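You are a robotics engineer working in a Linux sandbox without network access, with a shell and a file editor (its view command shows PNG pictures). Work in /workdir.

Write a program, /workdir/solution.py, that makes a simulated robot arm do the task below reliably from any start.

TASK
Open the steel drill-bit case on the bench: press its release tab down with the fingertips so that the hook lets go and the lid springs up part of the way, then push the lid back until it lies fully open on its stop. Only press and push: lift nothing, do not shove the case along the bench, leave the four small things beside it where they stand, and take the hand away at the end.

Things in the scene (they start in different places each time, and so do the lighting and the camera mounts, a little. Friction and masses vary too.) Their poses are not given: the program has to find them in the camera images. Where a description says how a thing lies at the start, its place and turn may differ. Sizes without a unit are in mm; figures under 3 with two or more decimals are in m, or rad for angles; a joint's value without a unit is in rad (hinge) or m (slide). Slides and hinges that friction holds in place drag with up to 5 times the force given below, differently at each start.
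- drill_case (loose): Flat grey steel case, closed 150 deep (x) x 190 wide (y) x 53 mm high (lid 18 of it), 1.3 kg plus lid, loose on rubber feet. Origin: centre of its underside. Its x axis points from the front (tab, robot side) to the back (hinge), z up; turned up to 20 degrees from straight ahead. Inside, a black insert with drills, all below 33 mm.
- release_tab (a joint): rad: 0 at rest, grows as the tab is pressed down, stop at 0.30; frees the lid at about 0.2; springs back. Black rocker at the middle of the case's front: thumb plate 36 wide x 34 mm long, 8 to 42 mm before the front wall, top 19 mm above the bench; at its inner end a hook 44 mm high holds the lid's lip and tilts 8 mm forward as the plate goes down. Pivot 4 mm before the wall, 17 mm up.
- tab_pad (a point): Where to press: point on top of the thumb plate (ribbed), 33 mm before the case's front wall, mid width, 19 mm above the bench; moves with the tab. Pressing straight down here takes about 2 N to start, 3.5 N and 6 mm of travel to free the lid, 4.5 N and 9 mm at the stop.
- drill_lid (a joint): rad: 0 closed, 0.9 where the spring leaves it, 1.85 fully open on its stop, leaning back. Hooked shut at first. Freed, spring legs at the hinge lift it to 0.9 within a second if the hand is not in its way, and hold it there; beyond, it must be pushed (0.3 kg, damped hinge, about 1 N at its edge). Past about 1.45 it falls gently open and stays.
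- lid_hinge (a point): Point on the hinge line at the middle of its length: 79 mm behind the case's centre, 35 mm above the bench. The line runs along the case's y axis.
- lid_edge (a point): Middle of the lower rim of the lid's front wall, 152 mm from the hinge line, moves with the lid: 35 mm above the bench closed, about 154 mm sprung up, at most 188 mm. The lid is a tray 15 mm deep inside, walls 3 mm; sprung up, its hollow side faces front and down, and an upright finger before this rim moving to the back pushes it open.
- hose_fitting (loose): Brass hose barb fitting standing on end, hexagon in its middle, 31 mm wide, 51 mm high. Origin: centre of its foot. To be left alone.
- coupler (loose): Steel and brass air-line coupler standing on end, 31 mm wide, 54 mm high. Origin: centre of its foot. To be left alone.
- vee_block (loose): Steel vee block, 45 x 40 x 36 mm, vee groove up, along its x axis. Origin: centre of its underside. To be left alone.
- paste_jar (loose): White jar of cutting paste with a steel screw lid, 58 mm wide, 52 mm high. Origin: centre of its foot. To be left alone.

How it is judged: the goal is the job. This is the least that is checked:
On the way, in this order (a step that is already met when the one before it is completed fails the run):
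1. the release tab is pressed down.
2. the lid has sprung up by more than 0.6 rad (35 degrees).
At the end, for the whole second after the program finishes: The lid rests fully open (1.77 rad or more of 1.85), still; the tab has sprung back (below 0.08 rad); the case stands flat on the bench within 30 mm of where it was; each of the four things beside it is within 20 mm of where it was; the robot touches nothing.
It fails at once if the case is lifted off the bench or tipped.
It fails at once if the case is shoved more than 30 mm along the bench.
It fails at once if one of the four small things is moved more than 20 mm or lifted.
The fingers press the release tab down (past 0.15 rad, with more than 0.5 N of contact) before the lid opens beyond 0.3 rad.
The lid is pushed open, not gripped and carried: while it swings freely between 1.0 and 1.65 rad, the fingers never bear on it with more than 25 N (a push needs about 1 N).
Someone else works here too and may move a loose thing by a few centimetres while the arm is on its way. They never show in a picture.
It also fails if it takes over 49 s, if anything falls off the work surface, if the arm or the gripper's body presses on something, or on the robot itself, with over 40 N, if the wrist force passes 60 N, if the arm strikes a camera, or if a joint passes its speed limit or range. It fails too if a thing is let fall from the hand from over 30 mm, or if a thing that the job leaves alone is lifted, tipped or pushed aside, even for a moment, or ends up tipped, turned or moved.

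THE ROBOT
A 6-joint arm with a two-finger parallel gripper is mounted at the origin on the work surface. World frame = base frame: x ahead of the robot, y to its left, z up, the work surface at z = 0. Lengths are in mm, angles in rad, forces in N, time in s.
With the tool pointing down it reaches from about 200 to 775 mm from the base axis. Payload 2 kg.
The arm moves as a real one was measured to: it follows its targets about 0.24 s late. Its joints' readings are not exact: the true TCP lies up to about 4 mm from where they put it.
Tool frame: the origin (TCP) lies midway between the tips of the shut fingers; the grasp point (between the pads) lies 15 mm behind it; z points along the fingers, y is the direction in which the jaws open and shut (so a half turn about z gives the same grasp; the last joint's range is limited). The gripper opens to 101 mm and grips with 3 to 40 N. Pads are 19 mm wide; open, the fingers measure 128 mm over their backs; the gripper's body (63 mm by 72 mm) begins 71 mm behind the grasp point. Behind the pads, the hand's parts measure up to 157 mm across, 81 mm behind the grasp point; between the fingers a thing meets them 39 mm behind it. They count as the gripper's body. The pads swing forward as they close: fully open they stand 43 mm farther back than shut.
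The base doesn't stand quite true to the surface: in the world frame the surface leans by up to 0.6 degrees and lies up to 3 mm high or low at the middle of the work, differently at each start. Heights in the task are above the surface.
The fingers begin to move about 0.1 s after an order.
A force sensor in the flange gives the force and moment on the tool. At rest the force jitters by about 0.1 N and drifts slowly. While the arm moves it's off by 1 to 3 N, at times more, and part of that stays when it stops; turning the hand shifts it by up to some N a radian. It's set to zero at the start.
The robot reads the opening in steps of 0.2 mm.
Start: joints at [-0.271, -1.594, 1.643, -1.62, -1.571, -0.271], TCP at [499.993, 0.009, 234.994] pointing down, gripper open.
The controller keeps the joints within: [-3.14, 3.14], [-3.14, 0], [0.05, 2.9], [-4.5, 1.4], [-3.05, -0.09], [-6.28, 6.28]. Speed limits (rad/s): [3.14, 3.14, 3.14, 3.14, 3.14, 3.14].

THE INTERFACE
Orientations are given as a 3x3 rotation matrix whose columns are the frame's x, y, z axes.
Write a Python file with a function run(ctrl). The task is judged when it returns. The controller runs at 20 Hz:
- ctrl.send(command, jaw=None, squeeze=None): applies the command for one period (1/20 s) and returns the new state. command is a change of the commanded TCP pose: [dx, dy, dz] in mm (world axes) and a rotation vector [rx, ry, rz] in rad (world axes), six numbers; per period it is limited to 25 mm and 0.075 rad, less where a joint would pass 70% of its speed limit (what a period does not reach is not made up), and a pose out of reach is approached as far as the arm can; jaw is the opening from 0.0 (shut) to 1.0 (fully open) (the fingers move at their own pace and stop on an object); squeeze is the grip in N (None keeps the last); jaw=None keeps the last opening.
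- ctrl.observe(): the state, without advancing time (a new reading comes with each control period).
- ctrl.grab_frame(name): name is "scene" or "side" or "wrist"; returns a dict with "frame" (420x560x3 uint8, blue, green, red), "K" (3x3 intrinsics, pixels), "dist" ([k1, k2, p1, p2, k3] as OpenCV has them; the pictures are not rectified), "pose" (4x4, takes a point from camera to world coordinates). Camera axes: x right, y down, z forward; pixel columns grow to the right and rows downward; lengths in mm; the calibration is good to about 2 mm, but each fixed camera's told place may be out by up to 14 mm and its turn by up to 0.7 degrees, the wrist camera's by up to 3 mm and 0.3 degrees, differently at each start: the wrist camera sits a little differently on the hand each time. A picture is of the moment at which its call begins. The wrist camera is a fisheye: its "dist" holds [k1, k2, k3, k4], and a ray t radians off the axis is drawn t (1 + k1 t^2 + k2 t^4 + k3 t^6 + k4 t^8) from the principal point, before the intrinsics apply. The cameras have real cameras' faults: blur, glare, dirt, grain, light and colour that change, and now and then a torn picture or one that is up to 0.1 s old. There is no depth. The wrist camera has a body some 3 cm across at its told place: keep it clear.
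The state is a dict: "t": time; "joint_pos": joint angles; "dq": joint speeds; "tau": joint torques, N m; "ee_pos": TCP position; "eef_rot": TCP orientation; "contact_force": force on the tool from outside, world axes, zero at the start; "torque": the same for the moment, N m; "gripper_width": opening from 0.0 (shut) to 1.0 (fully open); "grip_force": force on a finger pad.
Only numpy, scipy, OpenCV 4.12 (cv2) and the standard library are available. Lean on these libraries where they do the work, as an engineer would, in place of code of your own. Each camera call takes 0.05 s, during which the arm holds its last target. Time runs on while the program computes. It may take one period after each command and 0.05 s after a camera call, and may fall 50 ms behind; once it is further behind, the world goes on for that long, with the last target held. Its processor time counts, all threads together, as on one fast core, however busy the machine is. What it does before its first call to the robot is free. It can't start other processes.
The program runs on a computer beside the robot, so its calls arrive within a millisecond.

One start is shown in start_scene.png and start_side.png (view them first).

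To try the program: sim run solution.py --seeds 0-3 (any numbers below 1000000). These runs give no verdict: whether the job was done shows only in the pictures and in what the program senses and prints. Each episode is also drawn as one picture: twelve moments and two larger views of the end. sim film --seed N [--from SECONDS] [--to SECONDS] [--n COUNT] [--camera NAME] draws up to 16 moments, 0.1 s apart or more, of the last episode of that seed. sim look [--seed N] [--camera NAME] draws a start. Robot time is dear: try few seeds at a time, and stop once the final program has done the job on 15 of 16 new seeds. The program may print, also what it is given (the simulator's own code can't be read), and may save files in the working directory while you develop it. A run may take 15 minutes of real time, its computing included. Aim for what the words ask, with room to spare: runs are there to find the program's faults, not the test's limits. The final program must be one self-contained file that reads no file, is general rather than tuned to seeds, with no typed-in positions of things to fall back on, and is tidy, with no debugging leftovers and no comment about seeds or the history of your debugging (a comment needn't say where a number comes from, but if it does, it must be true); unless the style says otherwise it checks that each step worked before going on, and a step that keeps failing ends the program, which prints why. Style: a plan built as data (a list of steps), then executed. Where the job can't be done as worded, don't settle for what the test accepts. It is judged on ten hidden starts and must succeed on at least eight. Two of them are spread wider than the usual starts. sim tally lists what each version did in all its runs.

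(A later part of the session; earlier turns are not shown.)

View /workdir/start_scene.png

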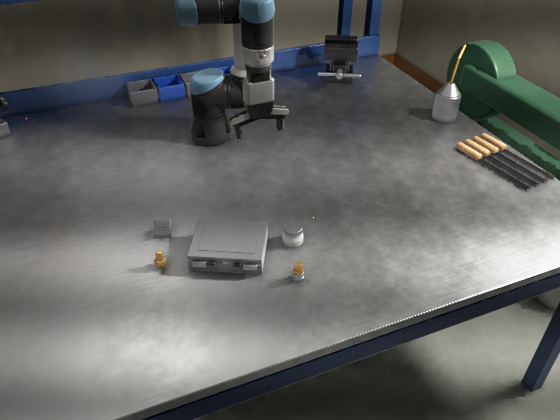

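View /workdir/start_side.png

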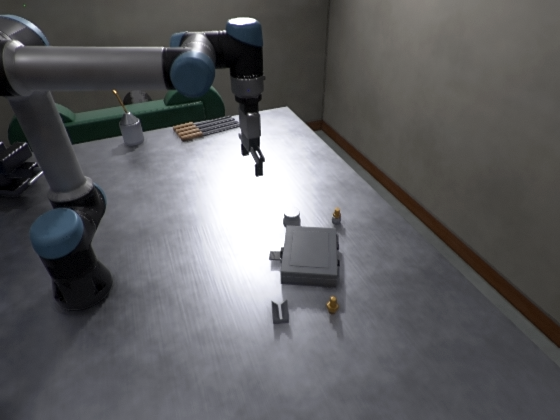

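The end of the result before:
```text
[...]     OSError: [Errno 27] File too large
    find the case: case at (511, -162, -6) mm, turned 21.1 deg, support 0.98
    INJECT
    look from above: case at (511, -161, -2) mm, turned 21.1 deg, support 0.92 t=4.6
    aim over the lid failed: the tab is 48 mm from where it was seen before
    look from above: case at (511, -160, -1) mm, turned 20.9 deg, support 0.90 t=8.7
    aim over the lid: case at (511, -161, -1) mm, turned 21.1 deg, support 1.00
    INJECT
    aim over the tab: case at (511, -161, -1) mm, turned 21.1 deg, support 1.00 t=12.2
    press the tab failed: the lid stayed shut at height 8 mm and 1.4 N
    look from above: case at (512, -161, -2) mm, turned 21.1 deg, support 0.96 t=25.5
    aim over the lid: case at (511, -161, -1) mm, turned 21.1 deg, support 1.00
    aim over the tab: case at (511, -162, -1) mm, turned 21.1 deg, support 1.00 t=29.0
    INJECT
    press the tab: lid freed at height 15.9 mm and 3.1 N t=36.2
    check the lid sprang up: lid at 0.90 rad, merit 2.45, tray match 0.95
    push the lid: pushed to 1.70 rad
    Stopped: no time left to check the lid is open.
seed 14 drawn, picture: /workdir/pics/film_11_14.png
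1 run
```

```bash
cd /workdir; rm -f data/r*; python3 -m pyflakes solution.py 2>/dev/null; sed -n '1,60p;265,460p' solution.py
```

View /workdir/pics/film_11_14.png

```text
"""Open the drill-bit case: press its release tab, then push the sprung lid back onto its stop.

The wrist camera finds the case and measures the lid's angle by matching a model of their
edges. The fingers stay shut, and the hand leans back so that its camera is clear of the lid.
The job is the list PLAN at the end of the file. Lengths in mm, angles in rad, forces in N.
"""
from dataclasses import dataclass, replace
from functools import partial
from typing import Callable

import cv2
import numpy as np
from scipy.ndimage import gaussian_filter1d
from scipy.optimize import least_squares
from scipy.spatial.transform import Rotation

cv2.setNumThreads(1)

# The case, in its own frame.
HALF_X, HALF_Y, RIM_Z, TOP_Z = 75.0, 95.0, 35.0, 53.0
PANEL_X, PANEL_Y, PANEL_Z = 53.0, 73.0, 54.0    # raised panel on the lid, measured in pictures
HINGE = np.array([79.0, 0.0, 35.0])
LID_RADIUS = 152.0
LID_OPEN = 1.80                 # a lid seen beyond this lies on its stop (1.85)

# The hand's way, in the case's frame.
LEAN = np.radians(20.0)
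PRESS_X = -103.0                # TCP place that puts the leaning fingertips' low edge on the tab's pad
PRESS_FLOOR = 8.0               # lowest TCP height while pressing
PRESS_SPEED = 3.5               # mm/s
PRESS_FORCE = 6.0               # more than this means the tab is on its stop
PUSH_BELOW_RIM = 20.0
PUSH_RUN_UP = 35.0
PUSH_TO = 1.70                  # well past the lid's tipping point, and short of its stop
PUSH_FORCE = 8.0
TRAVEL_FORCE = 12.0
SAFE_HEIGHT = 220.0             # above the lid at any angle
REACH = (250.0, 800.0)          # of the leaning hand from the base axis
SPRUNG_LOOKOUT = (-90.0, 0.0, 220.0)    # places with both the tray and the lid in view
OPEN_LOOKOUT = (-50.0, 0.0, 340.0)

# Hand places (x, y, z, yaw) from which the camera covers the bench within reach.
SURVEY_POSES = ((410.0, 0.0, 400.0, 0.0), (370.0, 190.0, 380.0, 0.4),
                (370.0, -190.0, 380.0, -0.4), (300.0, 0.0, 380.0, 0.0))

# Outline of the shut hand in the wrist picture, with a margin (pixels).
HAND_OUTLINE = np.array([[278, 216], [358, 216], [402, 268], [425, 342], [495, 420],
                         [205, 420], [243, 345], [243, 268]], np.int32)
PROFILE_STEP = 0.5              # pixels between samples across an edge
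MIN_SUPPORT = 0.6               # share of the model's edges that a picture must confirm
MIN_SURVEY_SUPPORT = 0.35       # enough to go and have a closer look
MIN_LID_MERIT = 1.4
MIN_TRAY_MATCH = 0.7
DRILL_CONTRAST = 0.04           # rise in contrast that shows the lid has left the drills

PERIOD = 0.05
TIME_LIMIT = 48.0
MAX_FAILURES = 4                # of one step


    return max(finds, key=lambda find: find[1])


# ---------------------------------------------------------------- motion

def hand_rotation(yaw):
    """Fingers down and leaning towards yaw, the camera on the upper side."""
    return Rotation.from_euler("ZYX", (yaw, -LEAN, np.pi))


class Arm:
    """Moves the shut hand, keeping track of the commanded pose."""

    def __init__(self, ctrl):
        self.ctrl = ctrl
        state = ctrl.observe()
        self.pos = np.array(state["ee_pos"], float)
        self.rot = Rotation.from_matrix(state["eef_rot"])

    def command(self, pos, rot):
        """Send one period's target. Returns the force on the tool."""
        change = [*(pos - self.pos), *(rot * self.rot.inv()).as_rotvec()]
        self.pos, self.rot = pos, rot
        return np.array(self.ctrl.send(change, jaw=0.0, squeeze=20.0)["contact_force"], float)

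    def hold(self, seconds):
        """Stay put. Returns the mean force on the tool."""
        return np.mean([self.command(self.pos, self.rot) for _ in range(round(seconds / PERIOD))], axis=0)

    def follow(self, path, seconds, force_limit):
        """Ease along path(u) -> (pos, rot), u from 0 to 1; back off and fail on too much force."""
        rest = np.array(self.ctrl.observe()["contact_force"], float)
        shares = 0.5 - 0.5 * np.cos(np.linspace(0.0, np.pi, int(seconds / PERIOD) + 2))
        for i in range(1, len(shares)):
            force = np.linalg.norm(self.command(*path(shares[i])) - rest)
            if force > force_limit:
                for share in shares[max(0, i - 12):i][::-1]:
                    self.command(*path(share))
                raise StepFailed(f"the hand met {force:.0f} N on its way")

    def move(self, pos, rot=None, speed=200.0, settle=True):
        start, start_rot = self.pos, self.rot
        turn = np.zeros(3) if rot is None else (rot * start_rot.inv()).as_rotvec()
        seconds = 1.5 * max(np.linalg.norm(pos - start) / speed, np.linalg.norm(turn) / 0.7, 0.2)
        self.follow(lambda u: (start + (pos - start) * u, Rotation.from_rotvec(turn * u) * start_rot),
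                    seconds, TRAVEL_FORCE)
        if settle:
            self.settle()

    def rise_to(self, z):
        if self.pos[2] < z - 10.0:
            self.move(np.array([*self.pos[:2], z]), settle=False)

    def settle(self):
        """Wait for the arm to catch up with its target; fail if it does not get there."""
        self.hold(0.45)
        state = self.ctrl.observe()
        miss = np.linalg.norm(state["ee_pos"] - self.pos)
        if miss > 3.0:
            self.hold(0.3)
            state = self.ctrl.observe()
            self.pos, self.rot = np.array(state["ee_pos"], float), Rotation.from_matrix(state["eef_rot"])
            raise StepFailed(f"the arm stopped {miss:.0f} mm short of its target")


# ---------------------------------------------------------------- the steps

class Job:
    """What the steps share: the arm and the latest knowledge of the case."""

    def __init__(self, ctrl):
        self.ctrl = ctrl
        self.arm = Arm(ctrl)
        self.case = None
        self.tray = None        # picture of the open tray, taken while its pose is certain
        self.lid = 0.0
        self.surveys = 0

    def look(self, frames=4):
        """The median of several frames, which thins out grain and drops a torn one."""
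        shots = [self.ctrl.grab_frame("wrist") for _ in range(frames)]
        if frames == 1:
            return View(shots[0])
        return View({**shots[-1], "frame": np.median([shot["frame"] for shot in shots], axis=0)})

    def go(self, point, **options):
        """Move to a point in the case's frame, the hand square to the case."""
        self.arm.move(self.case.to_world(point), hand_rotation(self.case.yaw), **options)


def find_case(job):
    """Search the bench from high up, from another place at each call."""
    *place, yaw = SURVEY_POSES[job.surveys % len(SURVEY_POSES)]
    job.surveys += 1
    job.arm.rise_to(SAFE_HEIGHT)
    job.arm.move(np.array(place), hand_rotation(yaw), speed=280.0)
    view = job.look()
    ahead = np.array(place[:2]) + 160.0 * np.array([np.cos(yaw), np.sin(yaw)])
    yaws = yaw / 2 + np.radians(np.arange(-48, 49, 3))
    pose, support = best_closed_case(view, search(view, ahead, 360.0, yaws))
    if support < MIN_SURVEY_SUPPORT:
        raise StepFailed(f"no closed case in view (support {support:.2f})")
    if not REACH[0] < np.linalg.norm(pose.to_world((PRESS_X, 0.0, 0.0))) < REACH[1]:
        raise StepFailed(f"the likeliest case is out of reach, at {pose}")
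    job.case = pose
    return f"case at {pose}, support {support:.2f}"


def aim_at_tab(job, height, speed, tolerance):
    """Hover over the tab, measure the case afresh and check that the hand is in line."""
    job.arm.rise_to(height)
    job.go((PRESS_X, 0.0, height), speed=speed)
    for _ in range(2):
        view = job.look()
        pose, support = best_closed_case(view, [job.case] + search_near(view, job.case))
        if support >= MIN_SUPPORT:
            break
    else:
        raise StepFailed(f"the case is lost from view (support {support:.2f})")
    job.case = pose
    miss = np.linalg.norm((pose.to_world((PRESS_X, 0.0, height)) - job.arm.pos)[:2])
    if miss > tolerance:
        raise StepFailed(f"the tab is {miss:.0f} mm from where it was seen before")
    return f"case at {pose}, support {support:.2f}"


def press_tab(job):
    """Press straight down until the drills come into view, which is before the tab's stop."""
    arm = job.arm
    job.go((PRESS_X, 0.0, 31.0), speed=30.0)
    rest = arm.hold(0.2)
    open_contrast = min(drill_contrast(job.look(1), job.case) for _ in range(2)) + DRILL_CONTRAST
    stroke = np.array([0.0, 0.0, PRESS_SPEED * 2 * PERIOD])     # a command and a picture per stroke
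    freed, force = False, 0.0
    while not freed and force < PRESS_FORCE and arm.pos[2] - job.case.z > PRESS_FLOOR:
        force = (arm.command(arm.pos - stroke, arm.rot) - rest)[2]
        freed = force < PRESS_FORCE and drill_contrast(job.look(1), job.case) > open_contrast
    depth = arm.pos[2] - job.case.z
    for _ in range(5):                                          # let go at once, as the arm lags
        arm.command(arm.pos + (0.0, 0.0, 3.0), arm.rot)
    arm.hold(0.2)
    job.go((PRESS_X - 5.0, 0.0, 70.0), speed=100.0)
    view = job.look()
    if drill_contrast(view, job.case) <= open_contrast:
        raise StepFailed(f"the lid stayed shut at height {depth:.0f} mm and {force:.1f} N")
    job.tray = tray_patch(view, job.case)
    return f"lid freed at height {depth:.1f} mm and {force:.1f} N"


def measure_lid(job):
    """Update the lid's angle, and the case's pose too if it has been moved."""
    for _ in range(2):
        view = job.look()
        tray, match = match_tray(view, job.case, job.tray)
        poses = [job.case]
        if match >= MIN_TRAY_MATCH and np.hypot(tray.x - job.case.x, tray.y - job.case.y) > 5.0:
            poses.append(tray)
        angle, merit, pose = max(((*lid_angle(view, pose), pose) for pose in poses), key=lambda fit: fit[1])
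        if merit >= MIN_LID_MERIT:
            job.lid, job.case = angle, pose
            return f"lid at {angle:.2f} rad, merit {merit:.2f}, tray match {match:.2f}"
    raise StepFailed(f"no raised lid in view (merit {merit:.2f})")


def check_sprung(job):
    job.go(SPRUNG_LOOKOUT)
    report = measure_lid(job)
    if job.lid < 0.7:
        raise StepFailed(f"the lid has only risen to {job.lid:.2f} rad")
    return report


def push_lid(job):
    """Put the fingers before the lid's rim and follow its arc backwards."""
    start = min(job.lid, PUSH_TO) - PUSH_RUN_UP / LID_RADIUS

    def fingertips(u):
        angle = start + (PUSH_TO - start) * u
        rim = HINGE + LID_RADIUS * np.array([-np.cos(angle), 0.0, np.sin(angle)])
        return rim - (0.0, 0.0, PUSH_BELOW_RIM)

    if job.lid >= LID_OPEN:
        return "already open"
    job.go((fingertips(0.0)[0] - 10.0, 0.0, SAFE_HEIGHT), settle=False)
    job.go(fingertips(0.0), speed=150.0)
    rot = job.arm.rot
    job.arm.follow(lambda u: (job.case.to_world(fingertips(u)), rot), 3.5, PUSH_FORCE)
    job.arm.settle()
    return f"pushed to {PUSH_TO:.2f} rad"


def withdraw(job):
    """Back the hand away from the lid's side, then lift it."""
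    forward = np.array([*job.arm.rot.as_matrix()[:2, 0], 0.0])
    if job.arm.pos[2] < SAFE_HEIGHT - 20.0:
        job.arm.move(job.arm.pos - 40.0 * forward + (0.0, 0.0, 10.0), settle=False)
```

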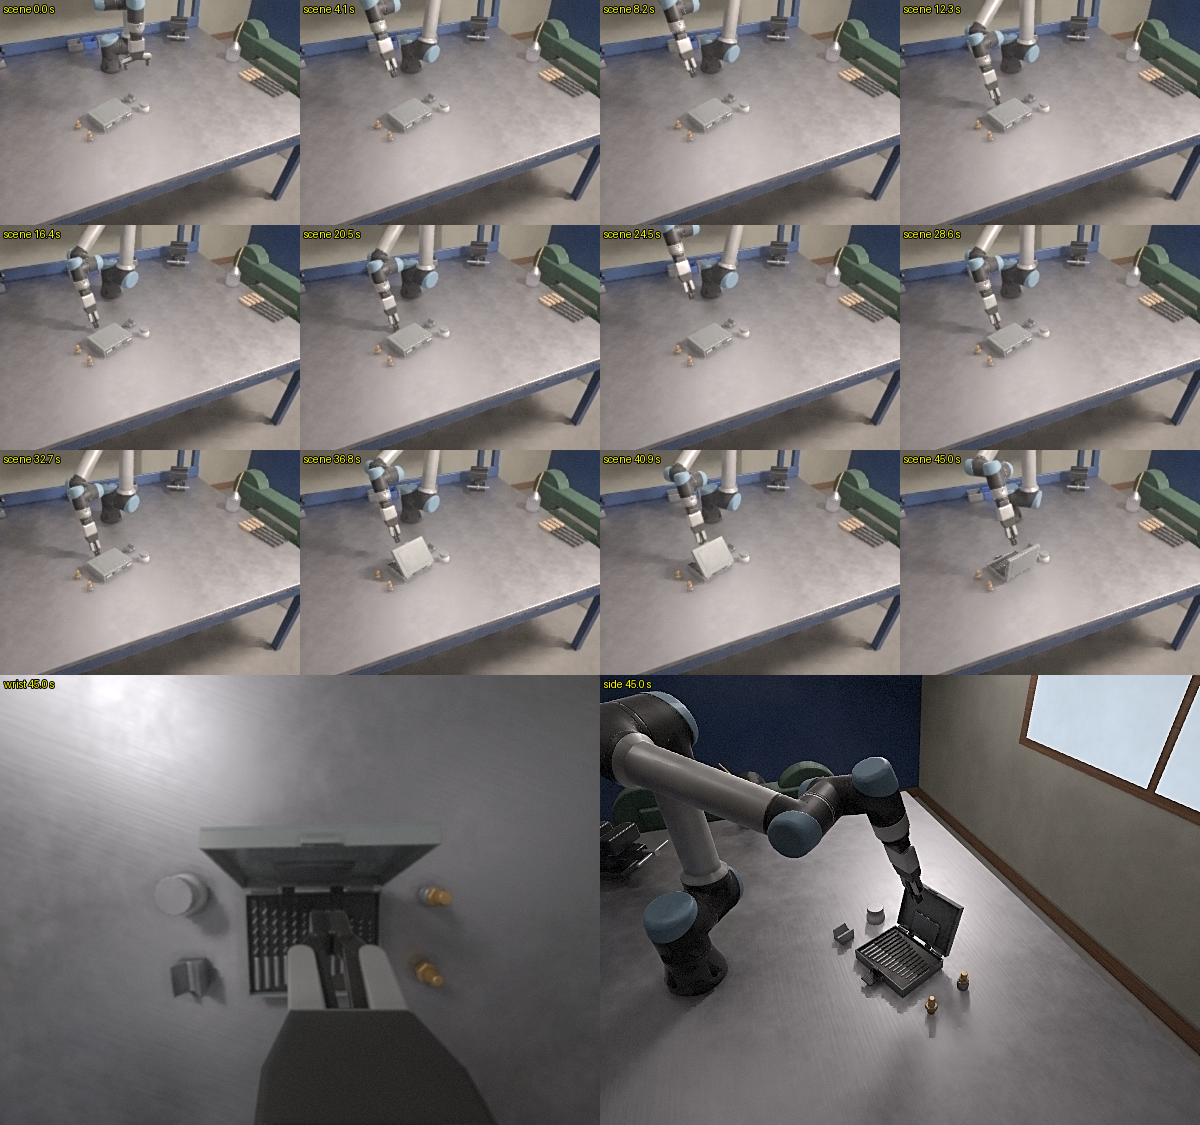

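```bash
cd /workdir; sed -i "s/away from the lid's side, then/away from the lid, then/; s/^def check_sprung(job):/&\n    \"\"\"See from above that the spring has raised the lid.\"\"\"/" solution.py; sim run solution.py --seeds 1000-1007 | tee out1.txt
```

```text
seed 1000: ran (27.01 s, 0.61 s of it while the program computed)
  peaks (forces smoothed over 0.04 s; joint_speed as a share of its limit): {'wrist_N': 3.2, 'joint_speed': 0.28}
  printed:
    find the case: case at (523, 15, -3) mm, turned -22.8 deg, support 0.98
    look from above: case at (521, 13, -3) mm, turned -22.7 deg, support 0.98
    aim over the lid: case at (520, 12, -3) mm, turned -22.6 deg, support 1.00
    aim over the tab: case at (520, 12, -2) mm, turned -22.8 deg, support 1.00
    press the tab: lid freed at height 14.2 mm and 2.9 N
    check the lid sprang up: lid at 0.89 rad, merit 2.79, tray match 0.93
    push the lid: pushed to 1.70 rad
    check the lid is open: lid at 1.85 rad, merit 2.12, tray match 0.89
    Done: the case lies open.
seed 1001: ran (26.49 s, 0.69 s of it while the program computed)
  peaks (forces smoothed over 0.04 s; joint_speed as a share of its limit): {'wrist_N': 3.04, 'joint_speed': 0.2}
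  printed:
    find the case: case at (551, -221, -10) mm, turned -9.9 deg, support 0.88
    look from above: case at (551, -218, -5) mm, turned -9.8 deg, support 0.85
    aim over the lid: case at (551, -218, -4) mm, turned -9.8 deg, support 1.00
    aim over the tab: case at (551, -218, -4) mm, turned -9.9 deg, support 1.00
    press the tab: lid freed at height 17.7 mm and 3.1 N
    check the lid sprang up: lid at 0.90 rad, merit 2.49, tray match 0.98
    push the lid: pushed to 1.70 rad
    check the lid is open: lid at 1.85 rad, merit 2.94, tray match 0.95
    Done: the case lies open.
seed 1002: ran (27.12 s, 0.72 s of it while the program computed)
  peaks (forces smoothed over 0.04 s; joint_speed as a share of its limit): {'wrist_N': 2.99, 'joint_speed': 0.21}
  printed:
    find the case: case at (582, -162, -1) mm, turned -27.4 deg, support 1.00
    look from above: case at (583, -163, 1) mm, turned -27.3 deg, support 0.92
    aim over the lid: case at (583, -163, 2) mm, turned -27.3 deg, support 1.00
    aim over the tab: case at (583, -163, 3) mm, turned -27.3 deg, support 1.00
    press the tab: lid freed at height 14.5 mm and 2.5 N
    check the lid sprang up: lid at 0.89 rad, merit 2.51, tray match 0.94
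    push the lid: pushed to 1.70 rad
    check the lid is open: lid at 1.84 rad, merit 2.47, tray match 0.90
    Done: the case lies open.
seed 1003: ran (26.12 s, 0.67 s of it while the program computed)
  peaks (forces smoothed over 0.04 s; joint_speed as a share of its limit): {'wrist_N': 2.99, 'joint_speed': 0.22}
  printed:
    find the case: case at (600, -80, -6) mm, turned -9.5 deg, support 0.90
    look from above: case at (599, -81, -4) mm, turned -9.2 deg, support 0.88
    aim over the lid: case at (598, -81, -3) mm, turned -9.4 deg, support 1.00
    aim over the tab: case at (597, -82, -2) mm, turned -9.5 deg, support 1.00
    press the tab: lid freed at height 17.3 mm and 2.3 N
    check the lid sprang up: lid at 0.90 rad, merit 2.53, tray match 0.94
    push the lid: pushed to 1.70 rad
    check the lid is open: lid at 1.86 rad, merit 2.70, tray match 0.90
    Done: the case lies open.
seed 1004: ran (27.23 s, 0.73 s of it while the program computed)
  peaks (forces smoothed over 0.04 s; joint_speed as a share of its limit): {'wrist_N': 3.03, 'joint_speed': 0.2}
  printed:
    find the case: case at (608, -88, -3) mm, turned -2.3 deg, support 0.98
    look from above: case at (609, -89, -3) mm, turned -2.3 deg, support 0.92
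    aim over the lid: case at (608, -89, -1) mm, turned -2.2 deg, support 1.00
    aim over the tab: case at (608, -89, -1) mm, turned -2.2 deg, support 1.00
    press the tab: lid freed at height 14.2 mm and 3.1 N
    check the lid sprang up: lid at 0.89 rad, merit 2.55, tray match 0.97
    push the lid: pushed to 1.70 rad
    check the lid is open: lid at 1.84 rad, merit 2.55, tray match 0.88
    Done: the case lies open.
seed 1005: ran (27.33 s, 0.83 s of it while the program computed)
  peaks (forces smoothed over 0.04 s; joint_speed as a share of its limit): {'wrist_N': 3.44, 'joint_speed': 0.2}
  printed:
    find the case: case at (546, 175, -1) mm, turned 1.6 deg, support 0.62
    look from above: case at (543, 173, -2) mm, turned 1.6 deg, support 0.83
    aim over the lid: case at (542, 172, -0) mm, turned 1.4 deg, support 1.00
    aim over the tab: case at (542, 172, 0) mm, turned 1.4 deg, support 1.00
    press the tab: lid freed at height 14.9 mm and 3.5 N
    check the lid sprang up: lid at 0.90 rad, merit 2.32, tray match 0.94
    push the lid: pushed to 1.70 rad
    check the lid is open: lid at 1.86 rad, merit 2.72, tray match 0.79
    Done: the case lies open.
seed 1006: ran (26.17 s, 0.78 s of it while the program computed)
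  peaks (forces smoothed over 0.04 s; joint_speed as a share of its limit): {'wrist_N': 3.42, 'joint_speed': 0.21}
  printed:
    find the case: case at (624, 75, -3) mm, turned -7.6 deg, support 0.94
    look from above: case at (622, 74, -3) mm, turned -7.8 deg, support 0.92
    aim over the lid: case at (622, 73, -2) mm, turned -7.6 deg, support 1.00
    aim over the tab: case at (621, 73, -2) mm, turned -7.5 deg, support 1.00
    press the tab: lid freed at height 18.0 mm and 3.7 N
    check the lid sprang up: lid at 0.89 rad, merit 2.45, tray match 0.93
    push the lid: pushed to 1.70 rad
    check the lid is open: lid at 1.84 rad, merit 2.14, tray match 0.85
    Done: the case lies open.
seed 1007: ran (27.24 s, 0.74 s of it while the program computed)
  peaks (forces smoothed over 0.04 s; joint_speed as a share of its limit): {'wrist_N': 3.42, 'joint_speed': 0.3}
  printed:
    find the case: case at (637, 178, 0) mm, turned -25.5 deg, support 0.91
    look from above: case at (635, 174, -3) mm, turned -25.8 deg, support 1.00
    aim over the lid: case at (635, 174, -2) mm, turned -25.6 deg, support 1.00
    aim over the tab: case at (635, 173, -2) mm, turned -25.6 deg, support 1.00
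    press the tab: lid freed at height 15.9 mm and 3.8 N
    check the lid sprang up: lid at 0.89 rad, merit 2.46, tray match 0.86
    push the lid: pushed to 1.70 rad
    check the lid is open: lid at 1.85 rad, merit 2.34, tray match 0.86
    Done: the case lies open.
seed 1000 drawn, picture: /workdir/pics/film_19_1000.png
seed 1001 drawn, picture: /workdir/pics/film_19_1001.png
seed 1002 drawn, picture: /workdir/pics/film_19_1002.png
seed 1003 drawn, picture: /workdir/pics/film_19_1003.png
seed 1004 drawn, picture: /workdir/pics/film_19_1004.png
seed 1005 drawn, picture: /workdir/pics/film_19_1005.png
seed 1006 drawn, picture: /workdir/pics/film_19_1006.png
seed 1007 drawn, picture: /workdir/pics/film_19_1007.png
8 run
```

```bash
cd /workdir; sim run solution.py --seeds 1008-1015 | tee out2.txt; sim tally; python3 - <<'E'
import cv2,glob,numpy as np
for b,r in enumerate((range(1000,1008),range(1008,1016))):
    t=[]
    for s in r:
        im=cv2.imread(glob.glob(f'pics/film_*_{s}.png')[0])
        t.append(np.hstack([np.vstack([im[:225,:300],im[450:675,900:]]),im[675:,100:500],im[675:,750:1100]]))
    cv2.imwrite(f'end{b}.png',np.vstack([np.hstack(t[i:i+2]) for i in range(0,8,2)]))
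E
```

View /workdir/end0.png

View /workdir/end1.png

```text
seed 1008: ran (27.24 s, 0.84 s of it while the program computed)
  peaks (forces smoothed over 0.04 s; joint_speed as a share of its limit): {'wrist_N': 3.33, 'joint_speed': 0.2}
  printed:
    find the case: case at (578, 40, -1) mm, turned 24.9 deg, support 0.79
    look from above: case at (575, 40, 2) mm, turned 25.4 deg, support 0.71
    aim over the lid: case at (575, 39, 2) mm, turned 25.4 deg, support 0.97
    aim over the tab: case at (575, 39, 3) mm, turned 25.5 deg, support 0.96
    press the tab: lid freed at height 13.8 mm and 2.7 N
    check the lid sprang up: lid at 0.89 rad, merit 2.39, tray match 0.69
    push the lid: pushed to 1.70 rad
    check the lid is open: lid at 1.84 rad, merit 2.50, tray match 0.59
    Done: the case lies open.
seed 1009: ran (26.34 s, 0.59 s of it while the program computed)
  peaks (forces smoothed over 0.04 s; joint_speed as a share of its limit): {'wrist_N': 3.05, 'joint_speed': 0.2}
  printed:
    find the case: case at (542, -154, 5) mm, turned -8.7 deg, support 0.85
    look from above: case at (547, -161, -7) mm, turned -8.4 deg, support 0.90
    aim over the lid: case at (548, -161, -5) mm, turned -8.3 deg, support 1.00
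    aim over the tab: case at (548, -161, -4) mm, turned -8.3 deg, support 1.00
    press the tab: lid freed at height 17.3 mm and 2.3 N
    check the lid sprang up: lid at 0.89 rad, merit 2.47, tray match 0.96
    push the lid: pushed to 1.70 rad
    check the lid is open: lid at 1.84 rad, merit 2.43, tray match 0.90
    Done: the case lies open.
seed 1010: ran (25.87 s, 0.72 s of it while the program computed)
  peaks (forces smoothed over 0.04 s; joint_speed as a share of its limit): {'wrist_N': 3.14, 'joint_speed': 0.2}
  printed:
    find the case: case at (600, -9, -6) mm, turned 13.5 deg, support 0.96
    look from above: case at (598, -8, -3) mm, turned 13.7 deg, support 0.90
    aim over the lid: case at (597, -8, -2) mm, turned 13.7 deg, support 1.00
    aim over the tab: case at (597, -8, -1) mm, turned 13.8 deg, support 1.00
    press the tab: lid freed at height 18.4 mm and 3.0 N
    check the lid sprang up: lid at 0.89 rad, merit 2.64, tray match 0.97
    push the lid: pushed to 1.70 rad
    check the lid is open: lid at 1.86 rad, merit 2.65, tray match 0.74
    Done: the case lies open.
seed 1011: ran (26.64 s, 0.84 s of it while the program computed)
  peaks (forces smoothed over 0.04 s; joint_speed as a share of its limit): {'wrist_N': 3.15, 'joint_speed': 0.25}
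  printed:
    find the case: case at (591, -72, 10) mm, turned -28.2 deg, support 0.81
    look from above: case at (594, -78, -3) mm, turned -27.9 deg, support 0.92
    aim over the lid: case at (594, -77, -1) mm, turned -27.9 deg, support 1.00
    aim over the tab: case at (594, -77, -0) mm, turned -27.9 deg, support 1.00
    press the tab: lid freed at height 16.3 mm and 3.9 N
    check the lid sprang up: lid at 0.90 rad, merit 2.87, tray match 0.84
    push the lid: pushed to 1.70 rad
    check the lid is open: lid at 1.86 rad, merit 2.26, tray match 0.84
    Done: the case lies open.
seed 1012: ran (26.29 s, 0.79 s of it while the program computed)
  peaks (forces smoothed over 0.04 s; joint_speed as a share of its limit): {'wrist_N': 3.04, 'joint_speed': 0.25}
  printed:
    find the case: case at (514, 68, -3) mm, turned 31.6 deg, support 0.98
    look from above: case at (512, 67, -1) mm, turned 31.4 deg, support 0.94
    aim over the lid: case at (512, 66, 1) mm, turned 31.4 deg, support 1.00
    aim over the tab: case at (512, 66, 1) mm, turned 31.4 deg, support 1.00
    press the tab: lid freed at height 16.6 mm and 3.0 N
    check the lid sprang up: lid at 0.90 rad, merit 2.39, tray match 0.95
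    push the lid: pushed to 1.70 rad
    check the lid is open: lid at 1.85 rad, merit 2.55, tray match 0.91
    Done: the case lies open.
seed 1013: ran (26.7 s, 0.75 s of it while the program computed)
  peaks (forces smoothed over 0.04 s; joint_speed as a share of its limit): {'wrist_N': 3.21, 'joint_speed': 0.21}
  printed:
    find the case: case at (590, -135, -5) mm, turned -17.6 deg, support 1.00
    look from above: case at (590, -136, -5) mm, turned -17.6 deg, support 0.90
    aim over the lid: case at (589, -135, -4) mm, turned -17.7 deg, support 1.00
    aim over the tab: case at (589, -135, -3) mm, turned -17.8 deg, support 1.00
    press the tab: lid freed at height 16.3 mm and 3.0 N
    check the lid sprang up: lid at 0.90 rad, merit 2.08, tray match 0.94
    push the lid: pushed to 1.70 rad
    check the lid is open: lid at 1.86 rad, merit 2.37, tray match 0.89
    Done: the case lies open.
seed 1014: ran (26.9 s, 0.8 s of it while the program computed)
  peaks (forces smoothed over 0.04 s; joint_speed as a share of its limit): {'wrist_N': 2.99, 'joint_speed': 0.21}
  printed:
    find the case: case at (592, -82, -5) mm, turned -5.5 deg, support 0.98
    look from above: case at (592, -84, -3) mm, turned -5.5 deg, support 0.94
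    aim over the lid: case at (591, -84, -2) mm, turned -5.5 deg, support 1.00
    aim over the tab: case at (591, -85, -2) mm, turned -5.5 deg, support 1.00
    press the tab: lid freed at height 15.2 mm and 4.0 N
    check the lid sprang up: lid at 0.89 rad, merit 2.60, tray match 0.92
    push the lid: pushed to 1.70 rad
    check the lid is open: lid at 1.85 rad, merit 2.44, tray match 0.87
    Done: the case lies open.
seed 1015: ran (26.71 s, 0.71 s of it while the program computed)
  peaks (forces smoothed over 0.04 s; joint_speed as a share of its limit): {'wrist_N': 3.17, 'joint_speed': 0.31}
  printed:
    find the case: case at (506, 75, -3) mm, turned -21.5 deg, support 0.98
    look from above: case at (504, 73, -2) mm, turned -21.5 deg, support 1.00
    aim over the lid: case at (504, 72, -1) mm, turned -21.5 deg, support 1.00
    aim over the tab: case at (504, 72, -1) mm, turned -21.4 deg, support 1.00
    press the tab: lid freed at height 15.6 mm and 3.9 N
    check the lid sprang up: lid at 0.89 rad, merit 2.57, tray match 0.79
    push the lid: pushed to 1.70 rad
    check the lid is open: lid at 1.85 rad, merit 2.25, tray match 0.81
    Done: the case lies open.
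seed 1008 drawn, picture: /workdir/pics/film_27_1008.png
seed 1009 drawn, picture: /workdir/pics/film_27_1009.png
seed 1010 drawn, picture: /workdir/pics/film_27_1010.png
seed 1011 drawn, picture: /workdir/pics/film_27_1011.png
seed 1012 drawn, picture: /workdir/pics/film_27_1012.png
seed 1013 drawn, picture: /workdir/pics/film_27_1013.png
seed 1014 drawn, picture: /workdir/pics/film_27_1014.png
seed 1015 drawn, picture: /workdir/pics/film_27_1015.png
8 run
version 1, collect.py: 4 runs, on seeds 0-3; peak wrist force 1 N, highest fall 0 mm, largest shift of a thing to be left alone 0 mm
version 2, exp.py: 2 runs, on seeds 0-1; peak wrist force 28 N, highest fall 0 mm, largest shift of a thing to be left alone 0 mm
version 3, logged.py: 4 runs, on seeds 26-29; peak wrist force 3 N, highest fall 0 mm, largest shift of a thing to be left alone 0 mm
version 4, inject.py: 1 runs, on seeds 14; peak wrist force 3 N, highest fall 0 mm, largest shift of a thing to be left alone 0 mm
version 5, solution.py as it stands: 16 runs, on seeds 1000-1015; peak wrist force 3 N, highest fall 0 mm, largest shift of a thing to be left alone 0 mm
```

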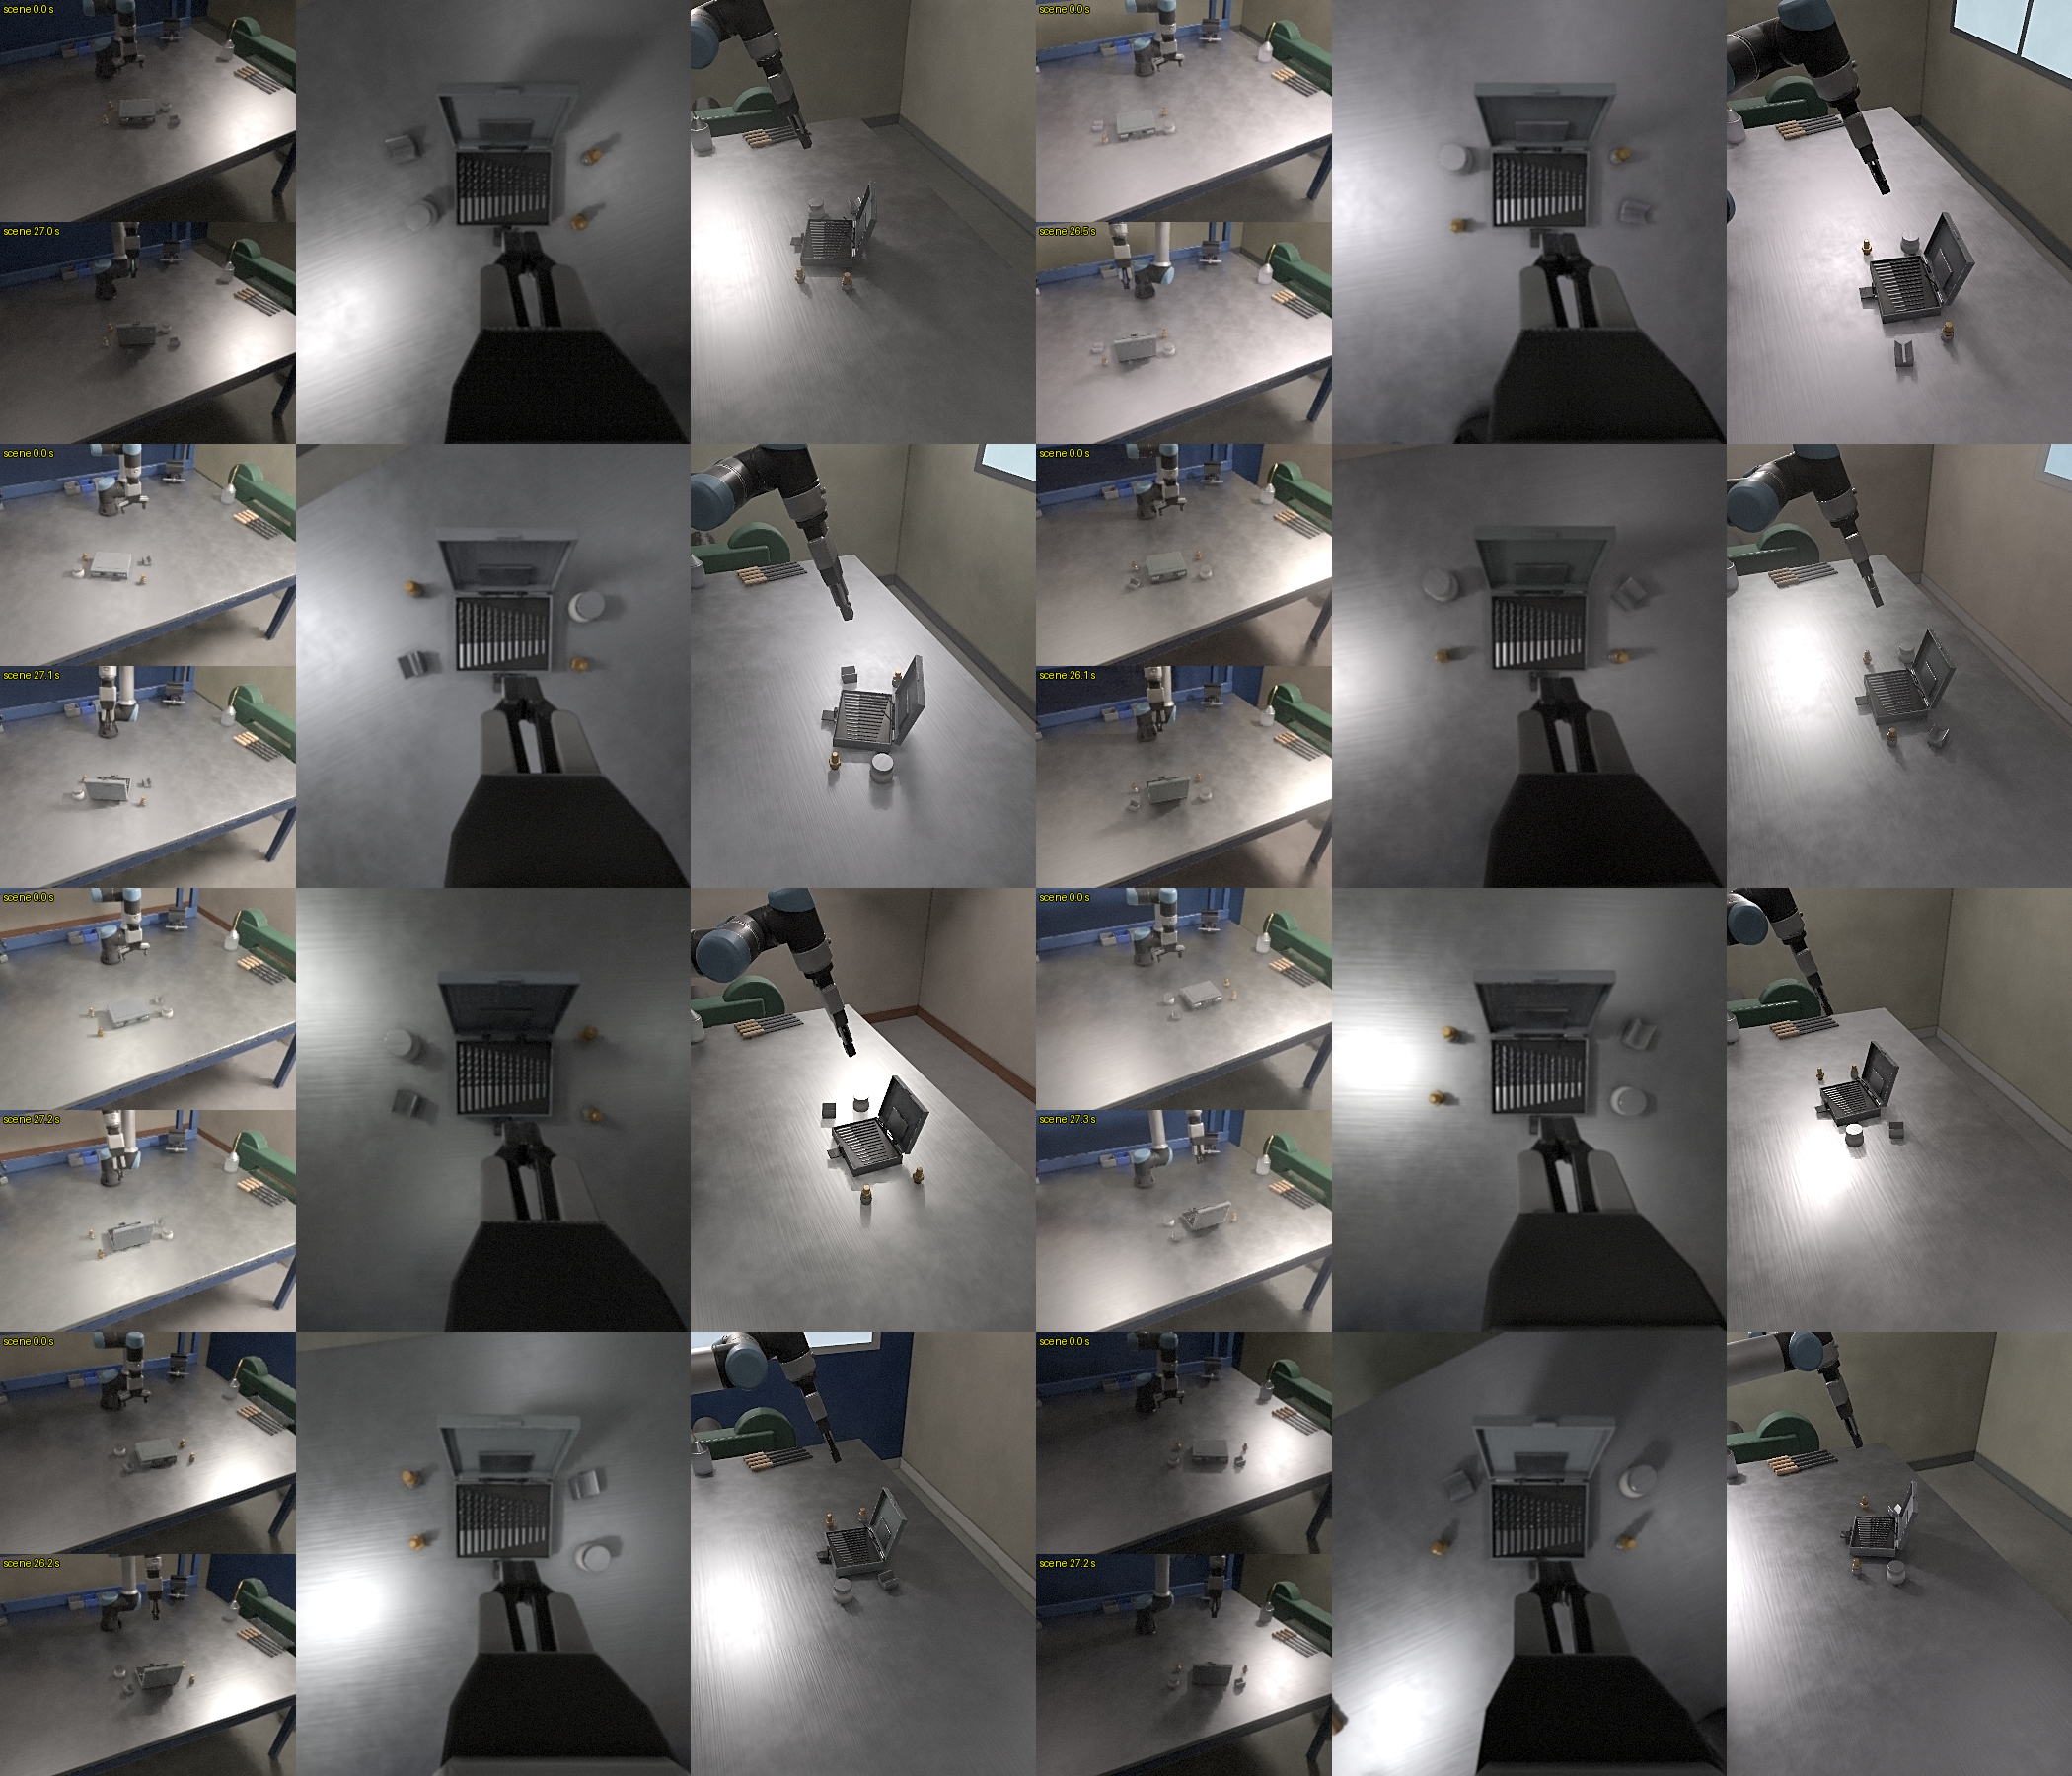

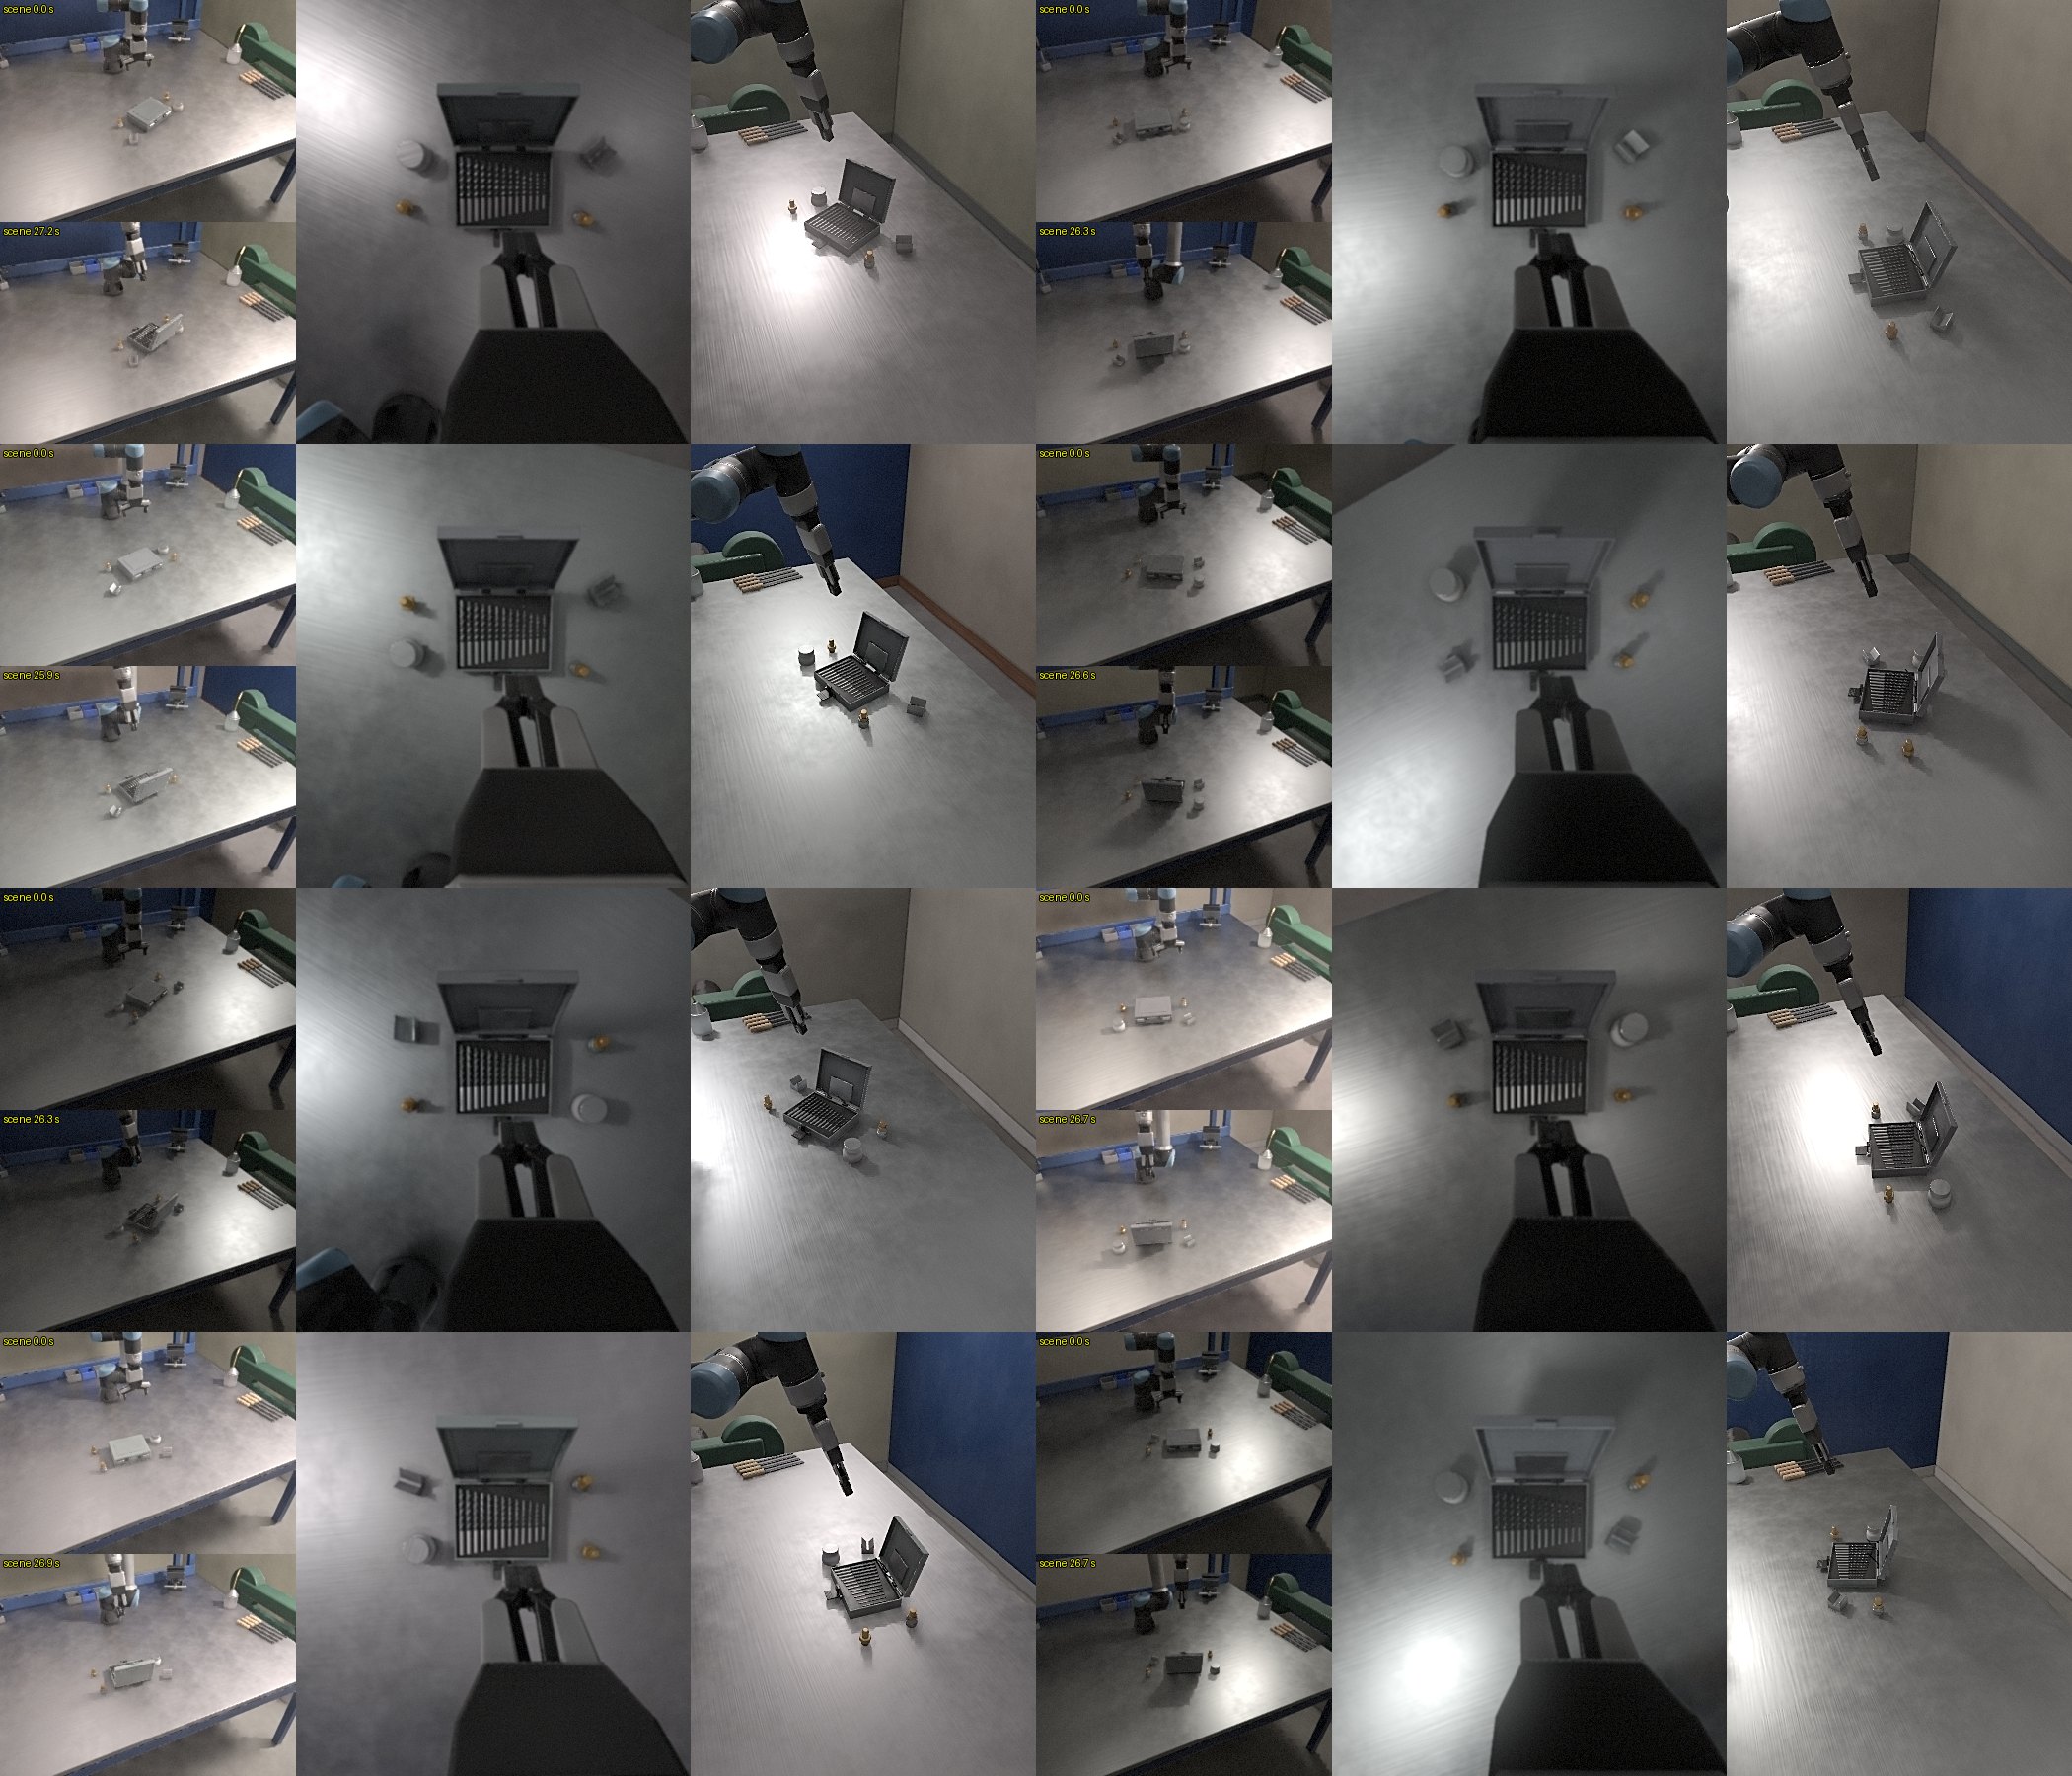

